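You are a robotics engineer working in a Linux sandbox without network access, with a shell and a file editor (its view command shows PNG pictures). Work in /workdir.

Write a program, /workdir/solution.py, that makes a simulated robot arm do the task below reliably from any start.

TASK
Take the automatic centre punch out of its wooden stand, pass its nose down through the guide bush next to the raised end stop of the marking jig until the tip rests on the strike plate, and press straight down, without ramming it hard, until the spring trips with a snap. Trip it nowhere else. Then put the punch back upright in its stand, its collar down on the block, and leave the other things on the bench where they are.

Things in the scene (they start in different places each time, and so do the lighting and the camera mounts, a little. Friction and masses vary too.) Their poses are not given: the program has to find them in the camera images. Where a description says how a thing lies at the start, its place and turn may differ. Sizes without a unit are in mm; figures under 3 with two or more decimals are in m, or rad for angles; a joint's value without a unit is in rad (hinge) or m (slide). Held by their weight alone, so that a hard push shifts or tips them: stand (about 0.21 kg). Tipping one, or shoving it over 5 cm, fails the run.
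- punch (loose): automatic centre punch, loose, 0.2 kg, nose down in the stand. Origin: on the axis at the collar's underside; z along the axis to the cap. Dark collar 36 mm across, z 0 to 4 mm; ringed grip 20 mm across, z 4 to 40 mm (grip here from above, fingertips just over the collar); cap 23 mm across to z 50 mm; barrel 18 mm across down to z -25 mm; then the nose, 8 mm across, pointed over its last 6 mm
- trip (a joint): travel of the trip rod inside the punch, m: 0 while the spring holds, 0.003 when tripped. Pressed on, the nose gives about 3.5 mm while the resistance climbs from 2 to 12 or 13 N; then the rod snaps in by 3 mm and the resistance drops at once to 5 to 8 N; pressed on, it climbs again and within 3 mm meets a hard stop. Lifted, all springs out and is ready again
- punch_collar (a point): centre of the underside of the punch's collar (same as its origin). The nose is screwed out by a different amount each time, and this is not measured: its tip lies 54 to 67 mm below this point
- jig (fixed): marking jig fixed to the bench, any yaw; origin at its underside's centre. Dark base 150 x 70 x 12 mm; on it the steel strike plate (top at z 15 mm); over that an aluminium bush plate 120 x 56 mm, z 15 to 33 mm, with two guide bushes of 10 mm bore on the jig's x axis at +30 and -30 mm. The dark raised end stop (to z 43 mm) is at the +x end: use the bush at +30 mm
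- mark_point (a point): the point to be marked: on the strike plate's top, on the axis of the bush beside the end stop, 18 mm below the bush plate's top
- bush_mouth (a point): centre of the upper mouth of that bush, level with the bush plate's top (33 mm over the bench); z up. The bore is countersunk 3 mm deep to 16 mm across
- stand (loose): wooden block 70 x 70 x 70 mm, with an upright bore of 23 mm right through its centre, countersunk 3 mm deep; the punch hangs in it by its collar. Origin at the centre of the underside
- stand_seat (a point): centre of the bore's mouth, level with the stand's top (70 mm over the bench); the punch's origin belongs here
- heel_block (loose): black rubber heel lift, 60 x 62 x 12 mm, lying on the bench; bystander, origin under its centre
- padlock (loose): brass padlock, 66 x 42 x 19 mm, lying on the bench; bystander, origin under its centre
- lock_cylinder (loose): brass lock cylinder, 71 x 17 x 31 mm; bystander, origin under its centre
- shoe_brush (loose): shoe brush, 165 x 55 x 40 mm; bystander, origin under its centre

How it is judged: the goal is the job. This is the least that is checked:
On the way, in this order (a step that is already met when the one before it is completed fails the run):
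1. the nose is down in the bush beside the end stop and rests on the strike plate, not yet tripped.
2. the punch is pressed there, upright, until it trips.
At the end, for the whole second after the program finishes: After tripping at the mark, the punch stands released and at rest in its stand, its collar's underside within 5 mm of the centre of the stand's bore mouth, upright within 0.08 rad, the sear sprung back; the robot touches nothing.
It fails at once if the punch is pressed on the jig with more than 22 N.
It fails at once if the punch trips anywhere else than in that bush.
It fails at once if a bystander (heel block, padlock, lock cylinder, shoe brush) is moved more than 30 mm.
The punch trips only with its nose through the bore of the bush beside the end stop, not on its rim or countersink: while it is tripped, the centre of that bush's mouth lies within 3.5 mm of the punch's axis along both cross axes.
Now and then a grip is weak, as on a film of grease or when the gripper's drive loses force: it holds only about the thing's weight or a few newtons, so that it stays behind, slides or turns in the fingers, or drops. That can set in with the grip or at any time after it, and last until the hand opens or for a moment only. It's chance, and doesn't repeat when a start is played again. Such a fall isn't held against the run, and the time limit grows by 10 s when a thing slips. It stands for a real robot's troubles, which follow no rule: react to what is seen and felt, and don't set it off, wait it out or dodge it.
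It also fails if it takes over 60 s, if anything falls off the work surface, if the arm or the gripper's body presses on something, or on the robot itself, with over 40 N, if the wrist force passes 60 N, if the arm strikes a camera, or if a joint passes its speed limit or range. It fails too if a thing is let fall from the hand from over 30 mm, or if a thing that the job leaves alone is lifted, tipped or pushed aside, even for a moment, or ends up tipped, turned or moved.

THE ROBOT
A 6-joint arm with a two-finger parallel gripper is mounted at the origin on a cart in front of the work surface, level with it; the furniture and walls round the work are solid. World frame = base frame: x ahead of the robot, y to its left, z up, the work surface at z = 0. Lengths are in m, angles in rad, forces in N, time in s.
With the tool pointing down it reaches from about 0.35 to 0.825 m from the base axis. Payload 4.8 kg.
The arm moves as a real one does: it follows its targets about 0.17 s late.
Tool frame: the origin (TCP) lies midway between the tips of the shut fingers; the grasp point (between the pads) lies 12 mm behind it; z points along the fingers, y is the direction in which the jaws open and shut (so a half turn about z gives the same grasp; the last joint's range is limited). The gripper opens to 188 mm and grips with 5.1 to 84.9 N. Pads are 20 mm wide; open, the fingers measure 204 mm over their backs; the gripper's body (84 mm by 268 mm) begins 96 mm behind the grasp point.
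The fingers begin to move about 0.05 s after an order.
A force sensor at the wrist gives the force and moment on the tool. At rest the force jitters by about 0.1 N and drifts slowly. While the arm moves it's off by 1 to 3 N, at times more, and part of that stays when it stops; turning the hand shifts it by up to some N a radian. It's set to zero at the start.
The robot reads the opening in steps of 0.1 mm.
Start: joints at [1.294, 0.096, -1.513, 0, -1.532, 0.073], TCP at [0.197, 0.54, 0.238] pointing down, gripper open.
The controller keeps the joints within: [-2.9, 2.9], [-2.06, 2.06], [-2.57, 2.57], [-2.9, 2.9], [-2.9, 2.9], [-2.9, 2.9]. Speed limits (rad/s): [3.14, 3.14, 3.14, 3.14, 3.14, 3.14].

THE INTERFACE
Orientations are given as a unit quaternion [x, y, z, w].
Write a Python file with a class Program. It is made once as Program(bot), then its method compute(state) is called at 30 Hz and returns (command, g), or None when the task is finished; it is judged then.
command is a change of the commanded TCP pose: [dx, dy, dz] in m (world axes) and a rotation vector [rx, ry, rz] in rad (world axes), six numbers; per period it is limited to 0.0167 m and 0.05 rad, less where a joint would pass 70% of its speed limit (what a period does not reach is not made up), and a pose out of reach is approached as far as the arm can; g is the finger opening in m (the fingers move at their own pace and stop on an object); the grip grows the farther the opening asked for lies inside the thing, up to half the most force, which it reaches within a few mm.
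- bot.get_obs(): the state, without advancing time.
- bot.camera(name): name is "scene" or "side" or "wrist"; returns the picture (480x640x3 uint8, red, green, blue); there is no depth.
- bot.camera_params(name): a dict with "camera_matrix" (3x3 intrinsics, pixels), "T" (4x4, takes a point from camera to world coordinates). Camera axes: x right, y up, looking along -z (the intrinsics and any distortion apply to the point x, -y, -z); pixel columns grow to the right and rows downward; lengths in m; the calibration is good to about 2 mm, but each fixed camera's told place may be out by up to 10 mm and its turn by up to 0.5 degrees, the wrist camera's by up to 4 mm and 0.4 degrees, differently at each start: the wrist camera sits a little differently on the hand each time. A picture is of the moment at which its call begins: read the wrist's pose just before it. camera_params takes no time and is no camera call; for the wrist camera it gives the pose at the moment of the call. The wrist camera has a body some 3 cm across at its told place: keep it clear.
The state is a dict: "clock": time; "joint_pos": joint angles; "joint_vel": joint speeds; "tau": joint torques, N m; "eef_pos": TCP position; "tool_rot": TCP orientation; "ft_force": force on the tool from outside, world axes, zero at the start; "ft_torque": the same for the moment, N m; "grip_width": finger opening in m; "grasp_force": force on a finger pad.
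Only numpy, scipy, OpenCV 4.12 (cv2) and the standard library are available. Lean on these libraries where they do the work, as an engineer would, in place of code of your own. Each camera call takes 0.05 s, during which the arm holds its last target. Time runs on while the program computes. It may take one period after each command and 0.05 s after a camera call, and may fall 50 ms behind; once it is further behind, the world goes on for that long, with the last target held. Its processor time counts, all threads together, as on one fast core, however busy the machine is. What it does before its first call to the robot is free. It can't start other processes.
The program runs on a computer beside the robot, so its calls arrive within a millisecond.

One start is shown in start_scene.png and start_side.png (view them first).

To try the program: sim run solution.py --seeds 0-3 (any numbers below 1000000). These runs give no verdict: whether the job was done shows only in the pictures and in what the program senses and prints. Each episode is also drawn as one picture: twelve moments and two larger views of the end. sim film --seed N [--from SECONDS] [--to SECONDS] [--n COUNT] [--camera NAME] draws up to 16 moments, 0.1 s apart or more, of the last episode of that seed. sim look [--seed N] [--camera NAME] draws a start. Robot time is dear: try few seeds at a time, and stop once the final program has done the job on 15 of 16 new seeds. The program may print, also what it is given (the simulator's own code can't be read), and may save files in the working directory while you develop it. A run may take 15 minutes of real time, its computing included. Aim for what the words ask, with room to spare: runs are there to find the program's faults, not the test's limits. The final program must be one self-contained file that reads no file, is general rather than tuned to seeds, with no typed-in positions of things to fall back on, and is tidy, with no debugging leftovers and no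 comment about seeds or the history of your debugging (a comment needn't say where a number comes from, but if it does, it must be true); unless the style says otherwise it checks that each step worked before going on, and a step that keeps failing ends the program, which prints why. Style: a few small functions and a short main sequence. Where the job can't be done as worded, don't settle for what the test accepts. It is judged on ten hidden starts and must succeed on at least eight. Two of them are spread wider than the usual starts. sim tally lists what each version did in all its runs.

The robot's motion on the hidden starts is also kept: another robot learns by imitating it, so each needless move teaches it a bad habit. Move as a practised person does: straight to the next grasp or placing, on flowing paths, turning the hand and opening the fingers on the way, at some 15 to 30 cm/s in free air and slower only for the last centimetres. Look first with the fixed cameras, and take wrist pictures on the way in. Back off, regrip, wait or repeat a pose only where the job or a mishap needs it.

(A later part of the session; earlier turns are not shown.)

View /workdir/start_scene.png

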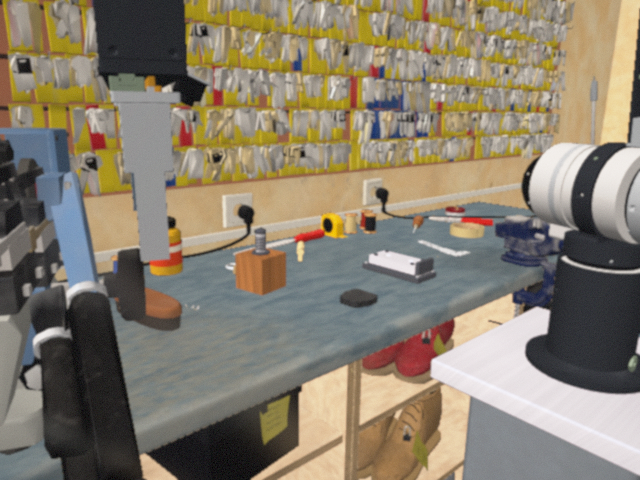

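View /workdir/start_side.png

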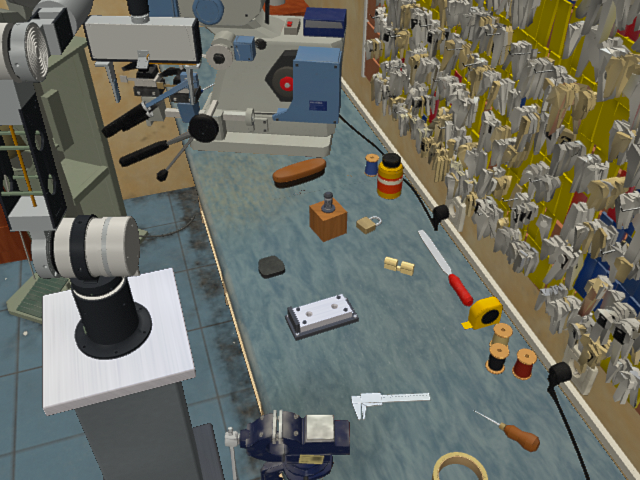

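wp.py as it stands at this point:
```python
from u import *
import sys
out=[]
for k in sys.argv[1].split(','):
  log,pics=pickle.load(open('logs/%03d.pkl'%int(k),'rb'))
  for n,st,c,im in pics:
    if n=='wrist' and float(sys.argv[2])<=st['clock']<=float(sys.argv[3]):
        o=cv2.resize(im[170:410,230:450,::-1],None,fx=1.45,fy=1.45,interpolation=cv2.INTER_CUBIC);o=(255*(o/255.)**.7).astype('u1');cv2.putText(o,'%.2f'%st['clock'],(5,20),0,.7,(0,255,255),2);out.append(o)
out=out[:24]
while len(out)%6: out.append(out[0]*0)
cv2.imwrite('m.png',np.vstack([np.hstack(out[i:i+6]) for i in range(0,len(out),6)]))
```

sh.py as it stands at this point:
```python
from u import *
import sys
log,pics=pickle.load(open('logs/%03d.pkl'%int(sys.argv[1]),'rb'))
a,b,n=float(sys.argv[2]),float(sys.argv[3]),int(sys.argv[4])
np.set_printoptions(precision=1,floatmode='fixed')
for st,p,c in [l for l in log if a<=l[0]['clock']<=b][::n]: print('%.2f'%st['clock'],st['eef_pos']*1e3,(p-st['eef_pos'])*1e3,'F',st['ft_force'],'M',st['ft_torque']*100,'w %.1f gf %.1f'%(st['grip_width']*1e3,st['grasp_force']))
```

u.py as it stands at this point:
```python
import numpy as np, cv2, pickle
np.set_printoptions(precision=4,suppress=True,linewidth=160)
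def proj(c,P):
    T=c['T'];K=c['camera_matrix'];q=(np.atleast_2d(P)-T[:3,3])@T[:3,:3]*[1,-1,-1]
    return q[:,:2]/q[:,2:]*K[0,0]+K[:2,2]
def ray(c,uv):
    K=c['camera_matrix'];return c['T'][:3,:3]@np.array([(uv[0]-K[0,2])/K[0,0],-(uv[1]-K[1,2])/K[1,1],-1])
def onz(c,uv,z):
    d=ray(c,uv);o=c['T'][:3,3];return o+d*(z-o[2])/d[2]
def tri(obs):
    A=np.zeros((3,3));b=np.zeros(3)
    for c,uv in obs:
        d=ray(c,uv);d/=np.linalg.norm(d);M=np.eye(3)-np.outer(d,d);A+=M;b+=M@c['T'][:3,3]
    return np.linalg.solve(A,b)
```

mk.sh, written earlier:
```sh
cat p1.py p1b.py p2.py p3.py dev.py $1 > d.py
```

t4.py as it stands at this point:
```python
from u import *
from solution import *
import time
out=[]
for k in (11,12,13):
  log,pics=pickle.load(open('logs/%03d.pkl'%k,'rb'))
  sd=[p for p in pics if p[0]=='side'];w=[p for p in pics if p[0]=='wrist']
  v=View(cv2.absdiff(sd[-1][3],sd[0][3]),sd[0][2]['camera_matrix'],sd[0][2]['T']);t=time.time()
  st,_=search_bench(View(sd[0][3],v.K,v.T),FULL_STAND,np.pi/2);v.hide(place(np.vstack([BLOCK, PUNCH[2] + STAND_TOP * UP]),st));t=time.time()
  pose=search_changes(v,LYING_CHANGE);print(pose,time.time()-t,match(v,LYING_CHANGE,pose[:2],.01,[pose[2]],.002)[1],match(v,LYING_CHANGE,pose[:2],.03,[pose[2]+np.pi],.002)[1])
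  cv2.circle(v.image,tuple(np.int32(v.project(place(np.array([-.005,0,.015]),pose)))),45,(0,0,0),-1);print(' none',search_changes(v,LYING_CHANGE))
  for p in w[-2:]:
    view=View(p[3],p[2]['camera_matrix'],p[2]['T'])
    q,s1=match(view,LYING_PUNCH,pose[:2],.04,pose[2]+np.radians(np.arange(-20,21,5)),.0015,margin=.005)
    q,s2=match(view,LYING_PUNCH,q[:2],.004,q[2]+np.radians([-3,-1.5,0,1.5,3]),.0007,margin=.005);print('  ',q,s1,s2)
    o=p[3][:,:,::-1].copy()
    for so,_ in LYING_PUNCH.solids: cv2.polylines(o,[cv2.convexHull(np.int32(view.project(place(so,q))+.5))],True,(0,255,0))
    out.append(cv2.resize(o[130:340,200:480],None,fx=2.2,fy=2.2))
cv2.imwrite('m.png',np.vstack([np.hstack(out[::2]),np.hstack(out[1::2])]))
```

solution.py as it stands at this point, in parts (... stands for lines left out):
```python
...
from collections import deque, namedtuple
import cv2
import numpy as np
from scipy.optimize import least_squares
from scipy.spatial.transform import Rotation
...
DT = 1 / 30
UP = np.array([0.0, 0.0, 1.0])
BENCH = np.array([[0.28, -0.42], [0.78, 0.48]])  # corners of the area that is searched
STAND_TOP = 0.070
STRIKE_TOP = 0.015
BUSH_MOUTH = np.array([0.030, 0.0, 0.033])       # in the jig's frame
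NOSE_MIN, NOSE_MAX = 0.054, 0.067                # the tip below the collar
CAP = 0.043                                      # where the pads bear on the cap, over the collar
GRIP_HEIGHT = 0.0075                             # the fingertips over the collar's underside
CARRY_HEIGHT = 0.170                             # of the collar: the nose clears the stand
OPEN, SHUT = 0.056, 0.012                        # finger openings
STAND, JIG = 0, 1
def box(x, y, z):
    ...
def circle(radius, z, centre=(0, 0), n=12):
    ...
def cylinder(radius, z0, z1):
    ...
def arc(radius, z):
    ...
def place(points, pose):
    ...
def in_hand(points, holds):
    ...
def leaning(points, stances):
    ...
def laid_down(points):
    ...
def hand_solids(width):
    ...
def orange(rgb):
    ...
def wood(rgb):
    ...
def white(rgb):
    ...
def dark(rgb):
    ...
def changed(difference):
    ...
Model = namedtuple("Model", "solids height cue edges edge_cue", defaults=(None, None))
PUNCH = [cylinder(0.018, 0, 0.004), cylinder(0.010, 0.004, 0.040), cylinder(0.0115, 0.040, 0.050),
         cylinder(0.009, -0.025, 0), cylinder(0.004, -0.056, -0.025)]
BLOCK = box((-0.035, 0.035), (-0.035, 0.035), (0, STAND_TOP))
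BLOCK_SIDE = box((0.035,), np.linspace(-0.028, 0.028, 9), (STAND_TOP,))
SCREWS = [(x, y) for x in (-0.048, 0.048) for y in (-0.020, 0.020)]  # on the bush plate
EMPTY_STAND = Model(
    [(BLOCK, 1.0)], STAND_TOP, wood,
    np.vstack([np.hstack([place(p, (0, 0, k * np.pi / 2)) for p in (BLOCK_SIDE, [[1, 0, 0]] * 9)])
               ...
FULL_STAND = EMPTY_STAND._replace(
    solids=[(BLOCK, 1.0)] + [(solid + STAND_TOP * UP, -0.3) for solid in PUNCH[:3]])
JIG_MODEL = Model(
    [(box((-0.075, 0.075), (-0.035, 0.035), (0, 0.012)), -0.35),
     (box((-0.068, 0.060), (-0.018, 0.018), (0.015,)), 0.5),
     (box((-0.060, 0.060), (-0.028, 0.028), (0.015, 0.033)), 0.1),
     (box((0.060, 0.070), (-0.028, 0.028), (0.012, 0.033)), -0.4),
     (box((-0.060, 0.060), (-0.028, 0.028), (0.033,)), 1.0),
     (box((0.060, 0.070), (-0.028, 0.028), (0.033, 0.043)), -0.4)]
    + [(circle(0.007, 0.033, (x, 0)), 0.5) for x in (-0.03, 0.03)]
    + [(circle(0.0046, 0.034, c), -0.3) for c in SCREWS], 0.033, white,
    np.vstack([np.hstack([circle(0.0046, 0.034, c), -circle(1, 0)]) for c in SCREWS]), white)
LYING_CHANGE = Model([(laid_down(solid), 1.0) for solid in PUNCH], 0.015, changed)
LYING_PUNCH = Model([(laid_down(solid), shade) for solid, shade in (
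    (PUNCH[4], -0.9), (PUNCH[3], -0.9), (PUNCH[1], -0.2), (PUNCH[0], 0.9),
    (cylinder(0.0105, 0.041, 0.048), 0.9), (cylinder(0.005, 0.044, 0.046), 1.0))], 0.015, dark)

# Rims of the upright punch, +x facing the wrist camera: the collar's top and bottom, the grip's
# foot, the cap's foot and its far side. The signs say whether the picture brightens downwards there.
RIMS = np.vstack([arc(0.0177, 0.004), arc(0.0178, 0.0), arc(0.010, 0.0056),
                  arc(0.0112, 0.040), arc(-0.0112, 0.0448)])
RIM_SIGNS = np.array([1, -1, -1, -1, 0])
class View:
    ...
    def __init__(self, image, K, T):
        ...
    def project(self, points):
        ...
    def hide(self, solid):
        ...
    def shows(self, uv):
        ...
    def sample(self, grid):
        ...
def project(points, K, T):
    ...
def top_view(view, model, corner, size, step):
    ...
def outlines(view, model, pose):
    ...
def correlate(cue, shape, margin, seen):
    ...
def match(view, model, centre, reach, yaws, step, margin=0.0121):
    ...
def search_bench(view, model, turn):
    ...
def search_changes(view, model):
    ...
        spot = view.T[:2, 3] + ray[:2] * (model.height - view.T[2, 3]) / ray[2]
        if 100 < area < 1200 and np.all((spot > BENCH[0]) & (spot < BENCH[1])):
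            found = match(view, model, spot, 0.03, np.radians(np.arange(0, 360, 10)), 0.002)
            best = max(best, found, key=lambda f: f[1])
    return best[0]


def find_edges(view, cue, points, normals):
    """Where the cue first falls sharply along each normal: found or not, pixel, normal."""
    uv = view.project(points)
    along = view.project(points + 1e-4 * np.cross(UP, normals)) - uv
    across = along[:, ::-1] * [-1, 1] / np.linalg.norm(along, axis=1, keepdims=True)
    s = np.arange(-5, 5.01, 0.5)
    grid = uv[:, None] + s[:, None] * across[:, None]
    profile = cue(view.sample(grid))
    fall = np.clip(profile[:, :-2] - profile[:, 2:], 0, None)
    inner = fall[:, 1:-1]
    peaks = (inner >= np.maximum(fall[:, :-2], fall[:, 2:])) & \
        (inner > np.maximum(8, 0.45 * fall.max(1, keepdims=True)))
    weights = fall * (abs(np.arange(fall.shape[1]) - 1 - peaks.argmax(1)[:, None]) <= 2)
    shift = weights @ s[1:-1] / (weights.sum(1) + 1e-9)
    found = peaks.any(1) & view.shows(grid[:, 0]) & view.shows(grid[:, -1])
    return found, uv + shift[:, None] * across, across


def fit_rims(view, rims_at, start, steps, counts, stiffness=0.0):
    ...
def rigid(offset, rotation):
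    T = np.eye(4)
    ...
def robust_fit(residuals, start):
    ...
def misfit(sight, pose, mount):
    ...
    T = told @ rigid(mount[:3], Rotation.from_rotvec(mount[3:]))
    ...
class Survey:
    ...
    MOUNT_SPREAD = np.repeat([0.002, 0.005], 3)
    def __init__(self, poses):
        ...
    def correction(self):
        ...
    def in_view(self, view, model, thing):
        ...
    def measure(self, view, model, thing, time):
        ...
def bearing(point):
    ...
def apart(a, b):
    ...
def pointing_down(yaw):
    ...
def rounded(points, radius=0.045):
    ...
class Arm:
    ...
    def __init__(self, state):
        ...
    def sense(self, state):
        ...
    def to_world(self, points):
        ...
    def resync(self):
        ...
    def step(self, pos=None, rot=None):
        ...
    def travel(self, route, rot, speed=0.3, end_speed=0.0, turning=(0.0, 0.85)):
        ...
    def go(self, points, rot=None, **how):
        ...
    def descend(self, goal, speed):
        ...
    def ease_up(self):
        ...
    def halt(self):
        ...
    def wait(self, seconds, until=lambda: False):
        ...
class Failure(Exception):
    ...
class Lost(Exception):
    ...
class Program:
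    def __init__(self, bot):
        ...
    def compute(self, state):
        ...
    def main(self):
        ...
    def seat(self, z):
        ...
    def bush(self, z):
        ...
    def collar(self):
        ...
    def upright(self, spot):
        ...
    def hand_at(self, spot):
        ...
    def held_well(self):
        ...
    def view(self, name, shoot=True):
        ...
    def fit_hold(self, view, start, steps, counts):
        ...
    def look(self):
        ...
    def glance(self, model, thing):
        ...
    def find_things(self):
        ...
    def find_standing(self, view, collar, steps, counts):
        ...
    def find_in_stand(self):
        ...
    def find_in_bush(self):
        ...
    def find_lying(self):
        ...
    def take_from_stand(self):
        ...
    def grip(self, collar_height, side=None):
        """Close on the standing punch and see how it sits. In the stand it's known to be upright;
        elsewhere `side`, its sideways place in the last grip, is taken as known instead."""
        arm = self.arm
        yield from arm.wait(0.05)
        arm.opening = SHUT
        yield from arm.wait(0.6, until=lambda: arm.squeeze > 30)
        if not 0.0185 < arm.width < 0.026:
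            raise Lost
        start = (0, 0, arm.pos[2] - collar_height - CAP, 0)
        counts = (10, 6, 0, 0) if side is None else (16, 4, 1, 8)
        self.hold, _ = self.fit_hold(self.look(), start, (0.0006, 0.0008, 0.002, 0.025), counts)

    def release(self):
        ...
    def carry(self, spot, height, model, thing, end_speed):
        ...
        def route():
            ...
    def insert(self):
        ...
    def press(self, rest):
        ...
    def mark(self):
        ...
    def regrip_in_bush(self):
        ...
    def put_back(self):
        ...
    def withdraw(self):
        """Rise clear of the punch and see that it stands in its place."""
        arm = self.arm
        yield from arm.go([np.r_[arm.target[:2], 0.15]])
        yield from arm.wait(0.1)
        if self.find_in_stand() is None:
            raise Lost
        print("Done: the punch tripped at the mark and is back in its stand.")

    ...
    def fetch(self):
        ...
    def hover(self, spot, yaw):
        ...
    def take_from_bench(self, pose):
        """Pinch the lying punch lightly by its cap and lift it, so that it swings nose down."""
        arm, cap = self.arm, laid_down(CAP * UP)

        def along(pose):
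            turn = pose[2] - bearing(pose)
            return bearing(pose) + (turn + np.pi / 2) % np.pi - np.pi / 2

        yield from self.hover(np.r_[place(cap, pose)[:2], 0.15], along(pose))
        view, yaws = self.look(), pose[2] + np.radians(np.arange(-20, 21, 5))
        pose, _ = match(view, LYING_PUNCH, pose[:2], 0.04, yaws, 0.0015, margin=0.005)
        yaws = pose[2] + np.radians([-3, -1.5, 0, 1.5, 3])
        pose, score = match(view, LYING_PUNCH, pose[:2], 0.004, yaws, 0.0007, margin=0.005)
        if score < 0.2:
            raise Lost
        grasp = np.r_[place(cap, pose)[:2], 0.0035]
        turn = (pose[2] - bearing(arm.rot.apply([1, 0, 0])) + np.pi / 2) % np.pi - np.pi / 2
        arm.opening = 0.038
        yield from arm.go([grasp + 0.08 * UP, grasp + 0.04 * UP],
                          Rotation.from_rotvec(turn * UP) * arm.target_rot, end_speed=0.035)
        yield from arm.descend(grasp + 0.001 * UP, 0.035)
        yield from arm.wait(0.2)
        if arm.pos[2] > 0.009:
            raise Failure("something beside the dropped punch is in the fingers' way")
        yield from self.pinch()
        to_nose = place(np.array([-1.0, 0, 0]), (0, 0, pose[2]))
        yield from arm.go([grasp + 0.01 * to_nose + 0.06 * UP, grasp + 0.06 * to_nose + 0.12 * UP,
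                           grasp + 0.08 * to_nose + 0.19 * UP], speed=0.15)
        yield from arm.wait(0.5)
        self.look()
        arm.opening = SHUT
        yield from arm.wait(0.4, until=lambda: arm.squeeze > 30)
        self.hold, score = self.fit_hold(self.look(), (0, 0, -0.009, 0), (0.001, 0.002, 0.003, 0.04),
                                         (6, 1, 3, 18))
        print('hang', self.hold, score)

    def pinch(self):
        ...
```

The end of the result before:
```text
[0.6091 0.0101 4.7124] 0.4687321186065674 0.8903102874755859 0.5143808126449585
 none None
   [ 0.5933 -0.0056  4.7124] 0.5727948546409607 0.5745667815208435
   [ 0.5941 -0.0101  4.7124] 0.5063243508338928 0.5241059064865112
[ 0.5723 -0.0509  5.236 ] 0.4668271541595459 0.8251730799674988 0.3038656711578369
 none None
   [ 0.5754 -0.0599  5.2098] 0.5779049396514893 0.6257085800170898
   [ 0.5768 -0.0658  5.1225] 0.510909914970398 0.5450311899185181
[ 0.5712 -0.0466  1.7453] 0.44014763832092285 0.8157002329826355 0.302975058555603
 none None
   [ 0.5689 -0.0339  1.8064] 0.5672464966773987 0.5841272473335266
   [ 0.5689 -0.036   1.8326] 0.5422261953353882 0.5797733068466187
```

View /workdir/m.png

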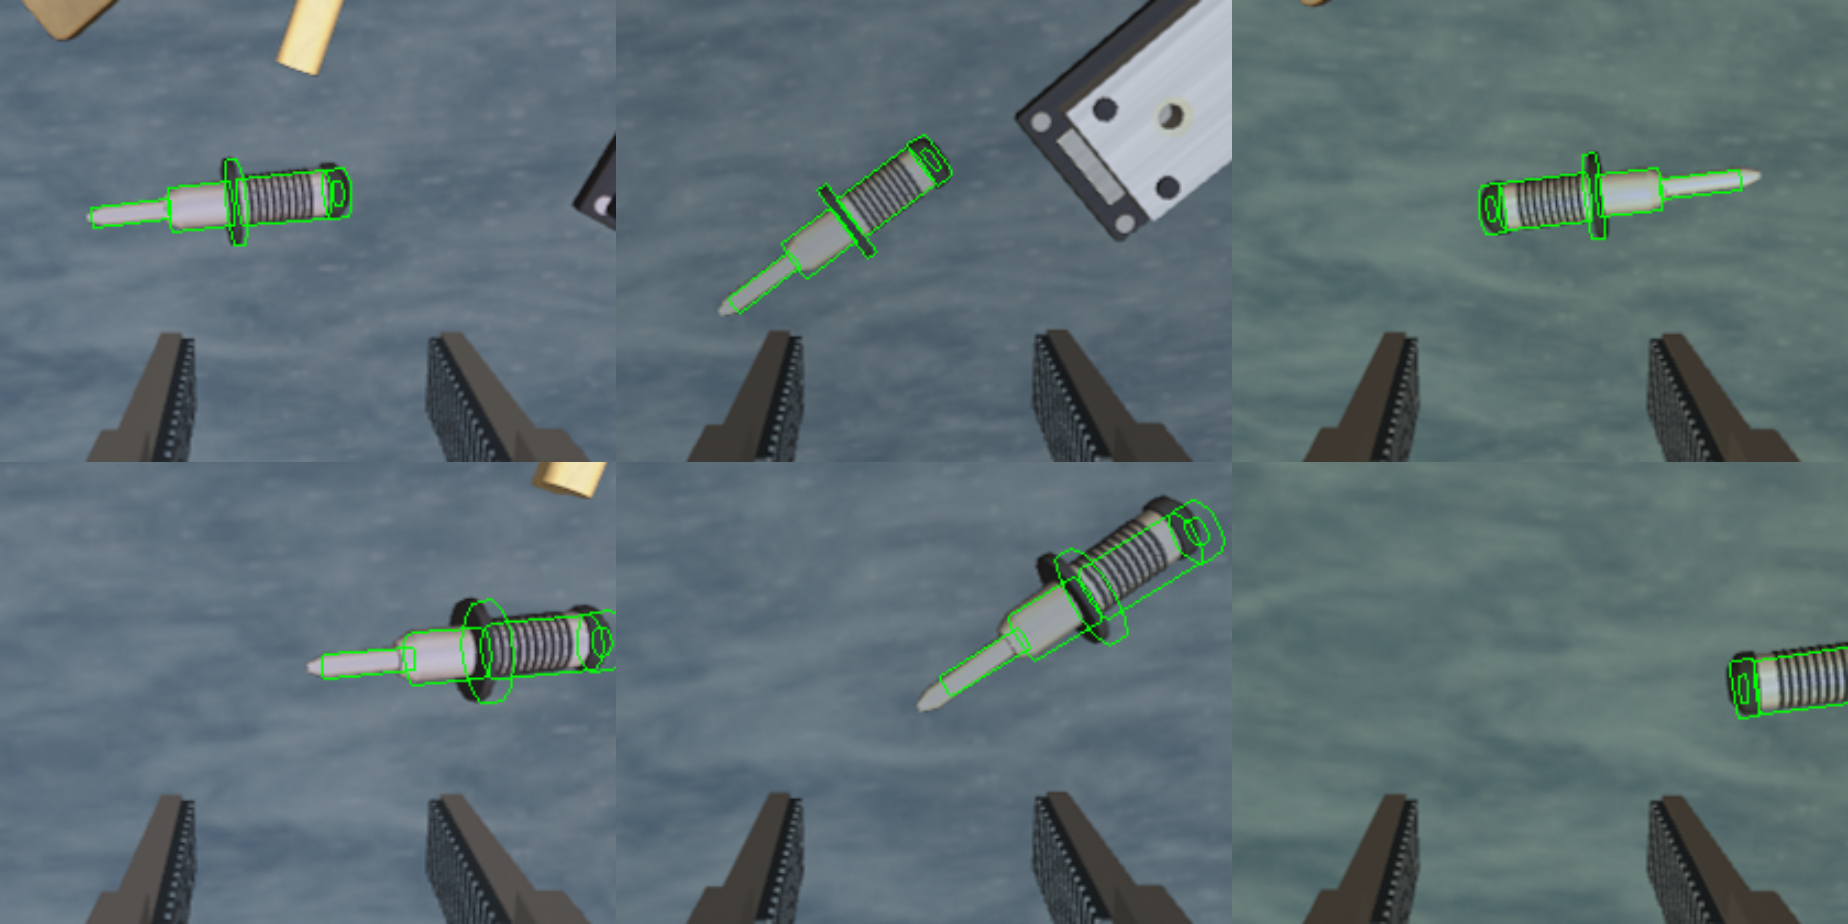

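```bash
cd /workdir; python3 - <<'E'
s=open('solution.py').read()
a=s.index("LYING_PUNCH = ");b=s.index("# Rims of")
s=s[:a]+"""LYING_PARTS = [(laid_down(solid), shade) for solid, shade in (
    (PUNCH[4], -0.9), (PUNCH[3], -0.9), (PUNCH[0], 0.9), (PUNCH[1], -0.2),
    (cylinder(0.0105, 0.041, 0.048), 0.9), (cylinder(0.005, 0.044, 0.046), 1.0))]

"""+s[b:]
s=s.replace("def find_edges(",'''def refine_lying(view, pose):
    """The pose of the lying punch in a wrist view, and its score."""
    from_cap = (view.T[:2, 3] - pose[:2]) @ [np.cos(pose[2]), np.sin(pose[2])] > 0
    parts = LYING_PARTS if from_cap else LYING_PARTS[-2::-1] + LYING_PARTS[-1:]
    for reach, turn, step in ((0.04, 5, 0.0015), (0.004, 1, 0.0007)):
        yaws = pose[2] + np.radians(turn) * np.arange(-4, 5)
        pose, score = match(view, Model(parts, 0.015, dark), pose[:2], reach, yaws, step, 0.005)
    return pose, score


def find_edges(''')
a=s.index("        view, yaws = self.look(), pose[2]");b=s.index("            raise Lost\n        grasp")
s=s[:a]+"""        pose, score = refine_lying(self.look(), pose)
        if score < 0.3:
"""+s[b:]
open('solution.py','w').write(s)
s=open('t4.py').read()
a=s.index("    q,s1=");b=s.index("    o=p[3]")
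s=s[:a]+"    q,s2=refine_lying(view,pose);print('  ',q,s2)\n"+s[b:].replace("LYING_PUNCH.solids","LYING_PARTS")
open('t4.py','w').write(s)
s=open('dev.py').read()
s+='''
def _wrap(n):
    f=getattr(_P,n)
    def g(s,*a,**k):
        t=s.arm.time; r=yield from f(s,*a,**k)
        print('   %.1f-%.1f'%(t,s.arm.time),n,'' if r is None else r,'' if s.hold is None else ((s.hold+[0,0,CAP,0])*1e3,s.collar()*1e3).__str__().replace('array','')); return r
    setattr(_P,n,g)
for _n in 'grip carry insert press regrip_in_bush fetch pinch take_from_bench put_back'.split(): _wrap(_n)
def _wrap2(n):
    f=globals()[n]
    def g(*a,**k):
        r=f(*a,**k)
        if n!='fit_rims' or len(a[2])==5 or np.prod(2*np.array(a[4])+1)>500: print('     ',n,np.array(r[0])*1e3,'%.2f'%r[1])
        return r
    globals()[n]=g
_wrap2('fit_rims');_wrap2('refine_lying')
'''
open('dev.py','w').write(s)
E
echo 'cat solution.py dev.py $1 > d.py' > mk.sh
python3 t4.py; sh mk.sh f1.py; sim run d.py --seeds 6-7
```

```text
[0.6091 0.0101 4.7124] 0.46489810943603516 0.8903102874755859 0.5143808126449585
 none None
   [ 0.5926 -0.0071  4.6949] 0.6349599361419678
   [ 0.5941 -0.0094  4.6949] 0.5518581867218018
[ 0.5723 -0.0509  5.236 ] 0.4761316776275635 0.8251730799674988 0.3038656711578369
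 none None
   [ 0.5754 -0.0599  5.2011] 0.6407870054244995
   [ 0.5767 -0.0615  5.2011] 0.569144606590271
[ 0.5712 -0.0466  1.7453] 0.456465482711792 0.8157002329826355 0.302975058555603
 none None
   [ 0.5675 -0.0338  1.8326] 0.6285305023193359
   [ 0.5689 -0.036   1.8326] 0.6464608311653137
seed 6: ran (33.42 s, 1.17 s of it while the program computed)
  peaks (forces smoothed over 0.04 s; joint_speed as a share of its limit): {'wrist_N': 10.61, 'joint_speed': 0.4}
  printed:
       3.1-3.5 grip  (([-0.6 , -0.13,  6.39,  0.  ]), ([536.9, 268.5,  70. ]))
    The punch isn't in the fingers; fetching it.
          refine_lying [ 578.49   72.24 5009.09] 0.63
       11.3-12.3 pinch  
          fit_rims [   2.28   -0.32  -10.32 -240.  ] 0.53
    hang [ 0.   -0.   -0.01 -0.24] 0.5318405330181122
       6.2-14.7 take_from_bench  (([   2.28,   -0.32,   32.68, -240.  ]), ([565.36, 115.75, 163.62]))
       5.3-14.7 fetch  (([   2.28,   -0.32,   32.68, -240.  ]), ([565.36, 115.75, 163.62]))
          fit_rims [   2.64   -0.32  -11.2  -240.  ] 0.53
          fit_rims [   3.12   -0.32  -12.16 -246.4 ] 0.44
          fit_rims [   3.12   -0.32  -12.16 -246.4 ] 0.51
          fit_rims [   3.12   -0.32  -12.16 -249.6 ] 0.52
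          fit_rims [  3.8   -0.32 -14.68   0.  ] 0.45
          fit_rims [  3.96  -0.32 -15.16   0.  ] 0.43
          fit_rims [  3.96  -0.32 -15.16   0.  ] 0.46
          fit_rims [  3.96  -0.32 -15.16   0.  ] 0.44
          fit_rims [  3.8   -0.32 -14.68   0.  ] 0.46
          fit_rims [  3.8   -0.32 -14.68   0.  ] 0.46
          fit_rims [  3.32  -0.32 -13.48   0.  ] 0.46
       14.7-19.5 carry True (([   2.5 ,   -0.32,   32.36, -246.4 ]), ([537.72, 266.18,  80.84]))
       14.7-20.0 put_back  
       20.6-20.9 grip  (([-1.34, -0.32,  7.69,  0.  ]), ([538.  , 266.97,  70.  ]))
       20.9-24.3 carry True (([-1.12, -0.32,  7.37, -3.2 ]), ([ 600.33, -200.16,  108.51]))
       24.3-25.9 insert -1.6257667510071792 (([-1.12, -0.32,  7.37, -6.4 ]), ([ 599.74, -198.86,   69.49]))
       25.9-27.0 press True (([-1.12, -0.32,  7.37, -6.4 ]), ([ 599.81, -198.9 ,   66.35]))
       27.0-30.5 carry True (([-1.23, -0.32,  7.37, 17.6 ]), ([536.86, 267.68,  77.91]))
       27.0-31.1 put_back  
          fit_rims [0. 0. 0. 0. 0.] 0.65
    Done: the punch tripped at the mark and is back in its stand.
    weak []
    log 15 end 32.0
seed 7: ran (32.44 s, 1.02 s of it while the program computed)
  peaks (forces smoothed over 0.04 s; joint_speed as a share of its limit): {'wrist_N': 10.56, 'joint_speed': 0.4}
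  printed:
       3.0-3.3 grip  (([-0.36, -1.73,  6.82,  0.  ]), ([463.88, 200.71,  70.  ]))
    The punch isn't in the fingers; fetching it.
          refine_lying [ 544.32   15.48 5113.81] 0.62
       10.7-11.7 pinch  
          fit_rims [-6.08  0.8  -7.32 27.2 ] 0.44
    hang [-0.01  0.   -0.01  0.03] 0.4362699367105961
       6.1-14.1 take_from_bench  (([-6.08,  0.8 , 35.68, 27.2 ]), ([526.55,  54.8 , 159.29]))
       5.1-14.1 fetch  (([-6.08,  0.8 , 35.68, 27.2 ]), ([526.55,  54.8 , 159.29]))
          fit_rims [-9.08  0.8  -0.28 33.6 ] 0.44
          fit_rims [-9.8   0.8   0.92 46.4 ] 0.43
          fit_rims [-11.12   0.8    1.88  86.4 ] 0.44
          fit_rims [-9.   0.8 -1.  40. ] 0.41
          fit_rims [-9.32  0.8  -0.52 46.4 ] 0.41
          fit_rims [-9.48  0.8   0.68 43.2 ] 0.36
          fit_rims [ -4.32   0.8    0.68 -89.6 ] 0.36
          fit_rims [-9.4   0.8  -1.84 73.6 ] 0.34
          fit_rims [  -0.44    0.8    -5.68 -126.4 ] 0.37
          fit_rims [ -1.72   0.8   -5.68 -91.2 ] 0.45
       14.1-18.6 carry True (([-6.08,  0.8 , 35.68, 27.2 ]), ([464.39, 197.42,  80.09]))
       14.1-19.2 put_back  
       19.8-20.1 grip  (([ 0.84, -1.79,  7.38,  0.  ]), ([462.86, 201.02,  70.  ]))
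       20.1-23.4 carry True (([ 0.67, -1.79,  7.38,  4.8 ]), ([ 639.76, -239.91,  108.47]))
       23.4-24.8 insert -1.8194228350357495 (([ 0.67, -1.79,  7.38,  1.6 ]), ([ 637.65, -239.97,   76.11]))
       24.8-25.9 press True (([ 0.67, -1.79,  7.38,  1.6 ]), ([ 637.62, -240.03,   72.65]))
       25.9-29.4 carry True (([ 0.78, -1.79,  7.06,  8.  ]), ([462.28, 199.62,  76.34]))
       25.9-30.0 put_back  
          fit_rims [-0.16 -0.84  0.    0.    0.  ] 0.66
    Done: the punch tripped at the mark and is back in its stand.
    weak []
    log 14 end 30.9
seed 6 drawn, picture: /workdir/pics/film_19_6.png
seed 7 drawn, picture: /workdir/pics/film_19_7.png
2 run
```

```bash
cd /workdir; sim film --seed 6 --from 10.5 --to 21 --n 16 --camera scene; python3 wp.py 15,14 13.5 17.3; python3 sh.py 15 10.8 14.8 4;  python3 sh.py 15 18 20 3
```

View /workdir/m.png

```text
picture: /workdir/pics/part_0_6.png
10.82 [590.8  32.1  17.7] [ 0.1 -0.5 -5.6] F [-0.2 -1.0 -0.1] M [-4.5  1.7  3.6] w 38.0 gf 0.0
10.96 [590.8  32.7  13.0] [ 0.1 -1.1 -5.6] F [-0.6 -1.3  0.5] M [-8.4  1.5  2.6] w 38.0 gf 0.0
11.09 [590.8  32.9   8.3] [ 0.1 -1.3 -4.4] F [-0.5 -0.9  0.5] M [-6.1  1.9  3.3] w 38.0 gf 0.0
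11.22 [590.6  32.9   4.1] [ 0.3 -1.2 -0.2] F [ 0.0 -0.9 -0.1] M [-4.3  1.5  2.1] w 38.0 gf 0.0
11.36 [590.8  32.9   2.9] [ 0.1 -1.2  0.9] F [-0.1 -1.0  0.3] M [-3.5  2.2  4.5] w 37.1 gf 0.0
11.49 [590.9  32.9   2.8] [ 0.0 -1.2  1.1] F [-0.0 -1.0  0.5] M [-6.4  1.5  2.2] w 25.9 gf 0.0
11.62 [590.6  32.8   2.7] [ 0.3 -1.2  1.2] F [-0.1 -1.1  0.4] M [-8.8  5.0  3.5] w 24.9 gf 0.1
11.76 [590.4  32.8   2.7] [ 0.5 -1.2  1.2] F [-0.0 -0.9  0.6] M [-7.8  3.6  3.1] w 24.3 gf 0.1
11.89 [590.1  32.8   2.7] [ 0.8 -1.1  1.2] F [-0.3 -1.1  0.4] M [-7.8  4.7  3.3] w 23.8 gf 0.1
12.03 [589.9  32.7   2.6] [ 1.0 -1.1  1.2] F [-0.3 -1.0  0.4] M [-7.8  5.1  2.7] w 23.4 gf 0.1
12.16 [589.7  32.7   2.7] [ 1.2 -1.1  1.2] F [-0.3 -1.1  0.4] M [-11.8   5.1   4.6] w 22.9 gf 0.1
12.29 [589.6  32.7   2.7] [ 1.3 -1.1  1.2] F [-0.4 -1.4  0.5] M [-11.8   4.5   3.4] w 22.5 gf 2.0
12.43 [589.6  32.6   2.6] [ 1.2 -0.4  4.5] F [-0.5 -0.5  0.5] M [4.9 6.1 3.2] w 22.2 gf 6.6
12.56 [589.6  32.6   2.6] [ 0.6  1.4 16.1] F [-0.3 -0.6  0.4] M [1.9 3.6 4.4] w 22.2 gf 6.8
12.69 [587.9  32.4   7.9] [ 1.2  5.0 30.5] F [-1.8 -0.9 -2.6] M [-3.0  3.6  3.5] w 22.2 gf 6.8
12.82 [587.2  32.8  26.5] [ 0.2 10.4 30.8] F [-1.6 -0.0 -1.8] M [-0.7  4.9  2.4] w 22.2 gf 6.8
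12.96 [589.4  35.9  47.7] [-4.8 16.3 27.3] F [ 0.5 -2.9 -2.0] M [-22.4  -5.0   1.6] w 22.2 gf 6.8
13.09 [588.2  46.5  66.9] [-7.0 16.8 24.3] F [ 0.8 -1.4 -1.6] M [-9.8 -0.7  3.4] w 22.2 gf 6.8
13.22 [584.8  58.8  84.1] [-7.1 16.1 22.9] F [ 0.6 -1.0 -2.7] M [-7.3  0.2  4.3] w 22.2 gf 6.8
13.36 [580.9  71.2 100.4] [-6.3 13.9 23.7] F [-0.4 -1.8 -2.3] M [-10.4   0.1   5.0] w 22.2 gf 6.8
13.49 [577.2  82.7 117.2] [-5.1 10.5 25.0] F [-0.4  0.0 -2.4] M [-7.4  0.5  2.9] w 22.2 gf 6.8
13.62 [574.0  92.3 134.9] [-3.8  6.9 26.2] F [-0.3 -0.0 -2.7] M [-2.2  1.5  2.0] w 22.2 gf 6.8
13.76 [571.5 100.1 153.6] [-2.6  3.6 23.7] F [-0.1 -0.6 -0.8] M [-3.4  1.9  2.3] w 22.2 gf 6.8
13.89 [569.7 105.6 171.2] [-1.7  1.0 17.0] F [ 0.0 -1.2 -1.4] M [-5.0  0.2  4.1] w 22.2 gf 6.8
14.03 [568.6 107.4 184.4] [-1.1  0.7  9.1] F [-0.3 -0.8 -2.3] M [-5.6  1.2  3.2] w 22.2 gf 6.8
14.16 [567.9 108.1 192.1] [-0.4  0.0  1.4] F [-0.1 -0.3 -1.0] M [-4.7  1.3  3.0] w 22.2 gf 6.8
14.29 [567.5 108.0 194.4] [ 0.1  0.1 -0.9] F [-0.3 -0.7 -1.9] M [-5.3  1.9  2.7] w 22.2 gf 6.8
14.43 [567.3 108.0 194.7] [ 0.2  0.1 -1.2] F [-0.3 -0.6 -2.1] M [-4.6  0.6  2.7] w 22.2 gf 6.8
14.56 [567.4 108.0 195.0] [ 0.1  0.1 -1.5] F [-0.2 -0.7 -2.0] M [-4.9 -0.4  1.9] w 22.2 gf 6.8
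18.00 [540.3 257.2 192.5] [-1.2  4.6 -8.0] F [-0.6 -0.5 -1.9] M [-12.7  37.8  -0.6] w 21.2 gf 42.4
18.10 [539.8 260.8 188.9] [ -1.2   3.7 -10.4] F [ 0.6 -1.3 -1.9] M [-13.9  35.3   0.4] w 21.2 gf 42.4
18.25 [538.5 265.3 180.9] [-0.4  0.9 -8.7] F [-0.3 -1.0 -2.9] M [-15.5  38.4   2.1] w 21.2 gf 42.4
18.35 [538.0 267.3 176.5] [ -0.2  -0.0 -10.8] F [-0.3 -0.8 -1.3] M [-20.0  37.1  -1.0] w 21.2 gf 42.4
18.45 [537.4 269.3 171.1] [  0.3  -1.6 -12.0] F [ 0.5  0.1 -1.6] M [-19.9  38.1  -1.2] w 21.2 gf 42.4
18.60 [536.2 271.0 162.2] [ 1.4 -3.3 -9.7] F [ 0.5  0.2 -2.4] M [-19.9  43.1   1.9] w 21.2 gf 42.4
18.70 [536.8 270.1 157.4] [  0.9  -2.4 -11.6] F [ 0.8 -0.4 -1.5] M [-19.3  38.7   0.3] w 21.2 gf 42.5
18.80 [537.4 267.9 152.5] [  0.2  -0.3 -13.2] F [ 0.1  0.1 -1.1] M [-24.9  41.0  -0.2] w 21.2 gf 42.4
18.95 [538.3 265.7 145.0] [ -0.6   2.0 -12.3] F [-0.4 -0.0 -1.6] M [-26.2  42.9   0.2] w 21.2 gf 42.5
19.05 [538.5 265.4 139.0] [ -0.8   2.3 -12.9] F [-0.0  1.0 -1.8] M [-21.9  37.3   1.4] w 21.2 gf 42.4
19.20 [538.1 265.2 128.1] [-0.4  2.5 -8.6] F [-0.4  0.1 -2.3] M [-22.0  36.2   0.8] w 21.2 gf 42.4
19.30 [538.1 265.2 122.9] [ -0.4   2.4 -10.0] F [ 0.2  0.3 -1.6] M [-22.6  36.6   1.9] w 21.2 gf 42.4
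19.40 [538.4 265.5 117.1] [-0.7  2.2 -9.3] F [ 0.3 -0.5 -1.7] M [-25.0  38.1   0.5] w 21.2 gf 42.4
19.55 [537.6 266.7 108.4] [ 0.2  0.9 -2.4] F [ 0.4 -0.4 -2.4] M [-21.9  40.4   0.4] w 21.2 gf 42.5
19.65 [537.4 267.5 105.9] [ 0.3  0.1 -1.4] F [ 0.2 -0.0 -1.7] M [-22.1  38.5   0.8] w 21.2 gf 42.4
19.75 [538.0 268.2 104.9] [-0.3 -0.5 -2.1] F [-0.3 -0.7  1.6] M [-23.5  35.9  -0.3] w 21.2 gf 42.4
19.85 [538.9 268.7 104.8] [-1.1 -1.1  1.5] F [-1.1 -0.9  6.7] M [-20.0  32.2  -0.3] w 21.2 gf 42.5
19.95 [538.1 268.4 103.6] [-0.3 -0.8  2.8] F [-0.8 -0.6 -0.9] M [-24.6  40.3  -0.5] w 32.7 gf 0.0
```

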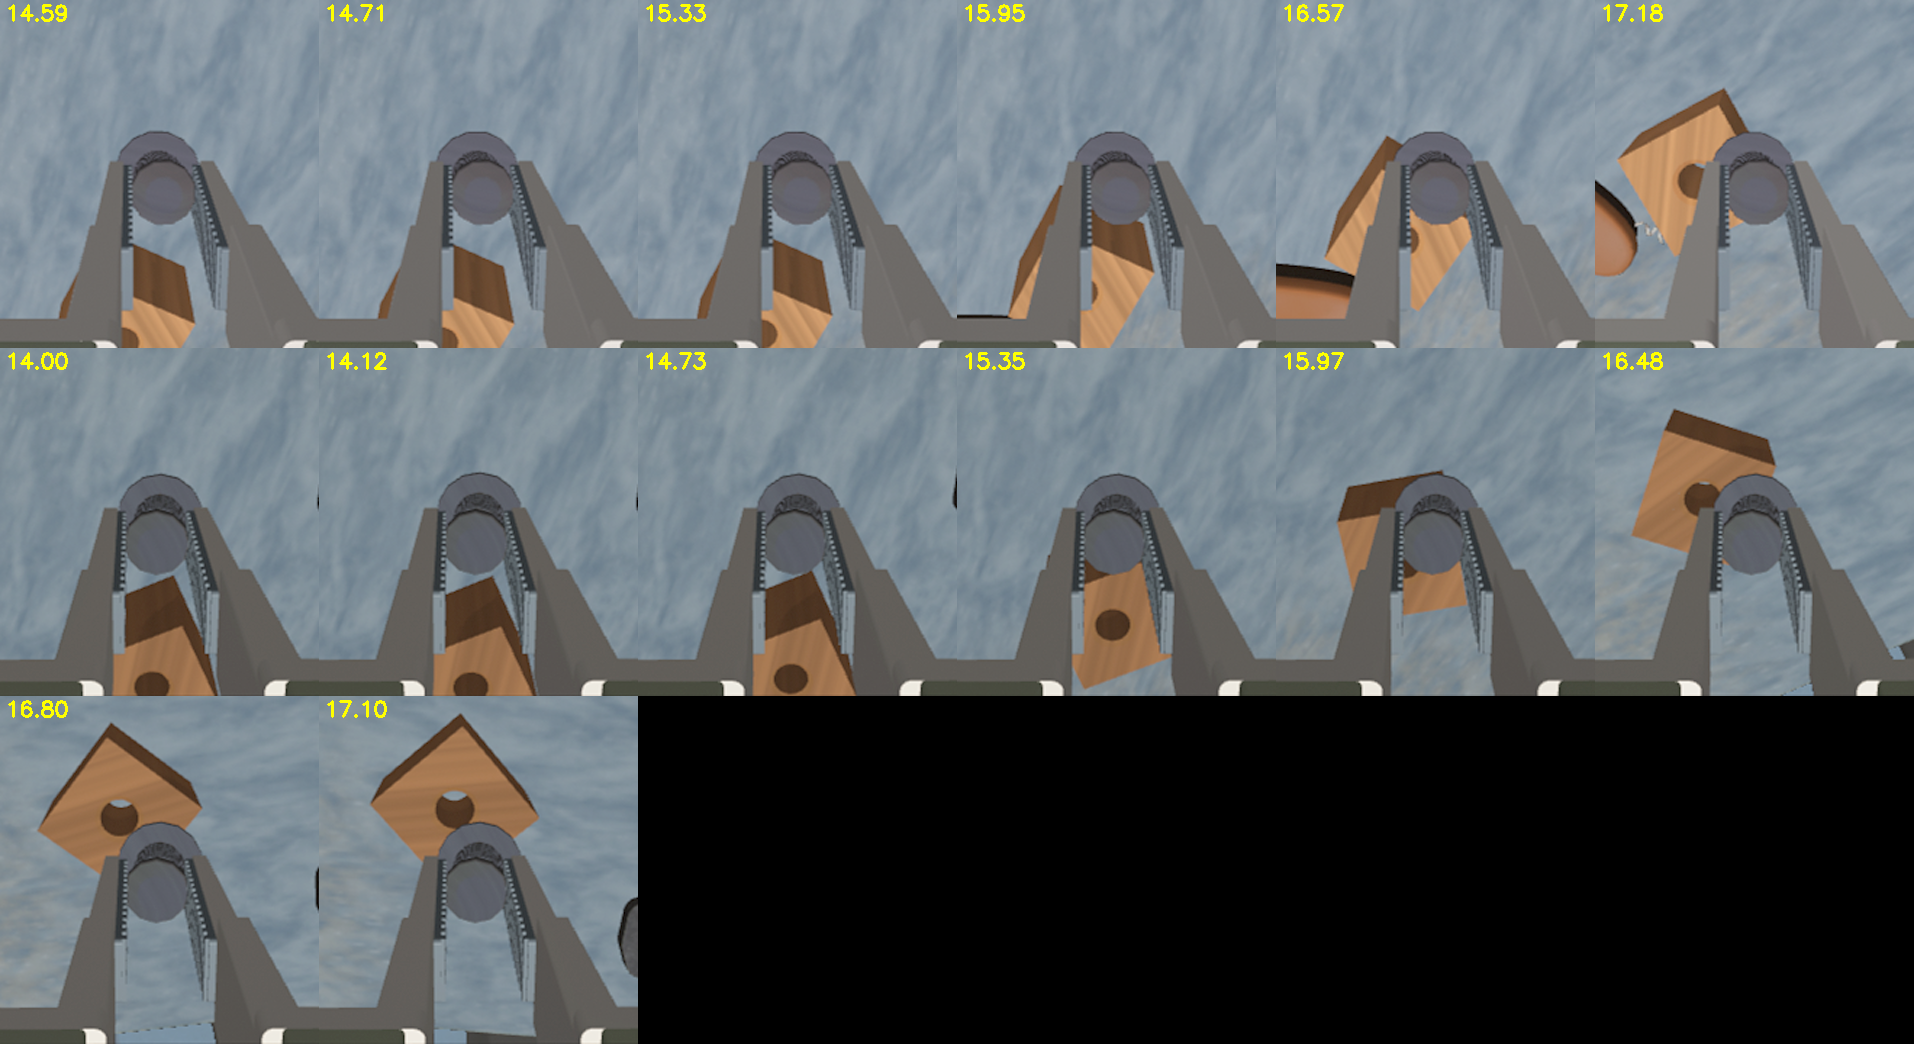

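```bash
cd /workdir; cat > t5.py <<'E'
from u import *
from solution import *
np.set_printoptions(precision=1)
out=[]
for k,m in ((15,[-3.09,-0.35,-2.94,-0.48,3.19,-3.11]),(14,[-0.3,0.69,0.23,1.79,6.45,-6.52])):
  log,pics=pickle.load(open('logs/%03d.pkl'%k,'rb'));S=Survey([]);S.mount=np.array(m)*1e-3
  for n,st,c,im in [p for p in pics if 14<p[1]['clock']<17.3][::2][:3]:
    v=View(im,c['camera_matrix'],c['T']@S.correction());Rm=Rotation.from_quat(st['tool_rot']).as_matrix()
    f=lambda h:in_hand(RIMS,h)@Rm.T+st['eef_pos']
    print([ '%.2f'%fit_rims(v,f,np.array([0,0,-.009,p]),(.0008,.001,.002,0),(5,2,1,0))[1] for p in np.arange(-.4,.21,.04)])
    h,s=fit_rims(v,f,np.array([0,0,-.009,0]),(.0008,.001,.002,.04),(5,2,1,14));print(h*1e3,s)
    o=cv2.resize(np.clip(im[245:335,300:380,::-1]*1.6,0,255).astype('u1'),None,fx=7,fy=7,interpolation=cv2.INTER_CUBIC)
    for p in (v.project(f(h))-[300,245]+.5)*7: cv2.circle(o,tuple(np.int32(p)),2,(0,0,255),-1)
    out.append(o)
cv2.imwrite('m.png',np.vstack([np.hstack(out[:3]),np.hstack(out[3:])]))
E
python3 t5.py
```

View /workdir/m.png

```text
['0.22', '0.22', '0.36', '0.31', '0.53', '0.36', '0.30', '0.31', '0.31', '0.30', '0.41', '0.43', '0.28', '0.25', '0.21', '0.17']
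[   1.9   -1.8  -11.8 -240. ] 0.5320240378379821
['0.23', '0.23', '0.38', '0.31', '0.53', '0.34', '0.31', '0.32', '0.32', '0.32', '0.43', '0.44', '0.29', '0.25', '0.22', '0.19']
[   1.3   -1.8  -10.2 -240. ] 0.5304689764976501
['0.22', '0.19', '0.36', '0.35', '0.51', '0.32', '0.29', '0.30', '0.31', '0.33', '0.44', '0.41', '0.28', '0.25', '0.21', '0.19']
[   1.4   -1.8  -10.5 -246.4] 0.5175978302955627
['0.23', '0.17', '0.41', '0.30', '0.30', '0.39', '0.40', '0.40', '0.36', '0.40', '0.40', '0.29', '0.25', '0.38', '0.32', '0.21']
[-4.9  0.8 -8.7 22.4] 0.4277679517865181
['0.16', '0.13', '0.22', '0.20', '0.29', '0.38', '0.40', '0.34', '0.36', '0.36', '0.38', '0.22', '0.24', '0.27', '0.23', '0.17']
[   1.2    1.2   -7.8 -169.6] 0.397417064383626
['0.23', '0.13', '0.36', '0.32', '0.30', '0.39', '0.40', '0.40', '0.40', '0.34', '0.38', '0.25', '0.35', '0.37', '0.31', '0.22']
[ -1.7   1.2  -7.  -97.6] 0.41169091761112214
```

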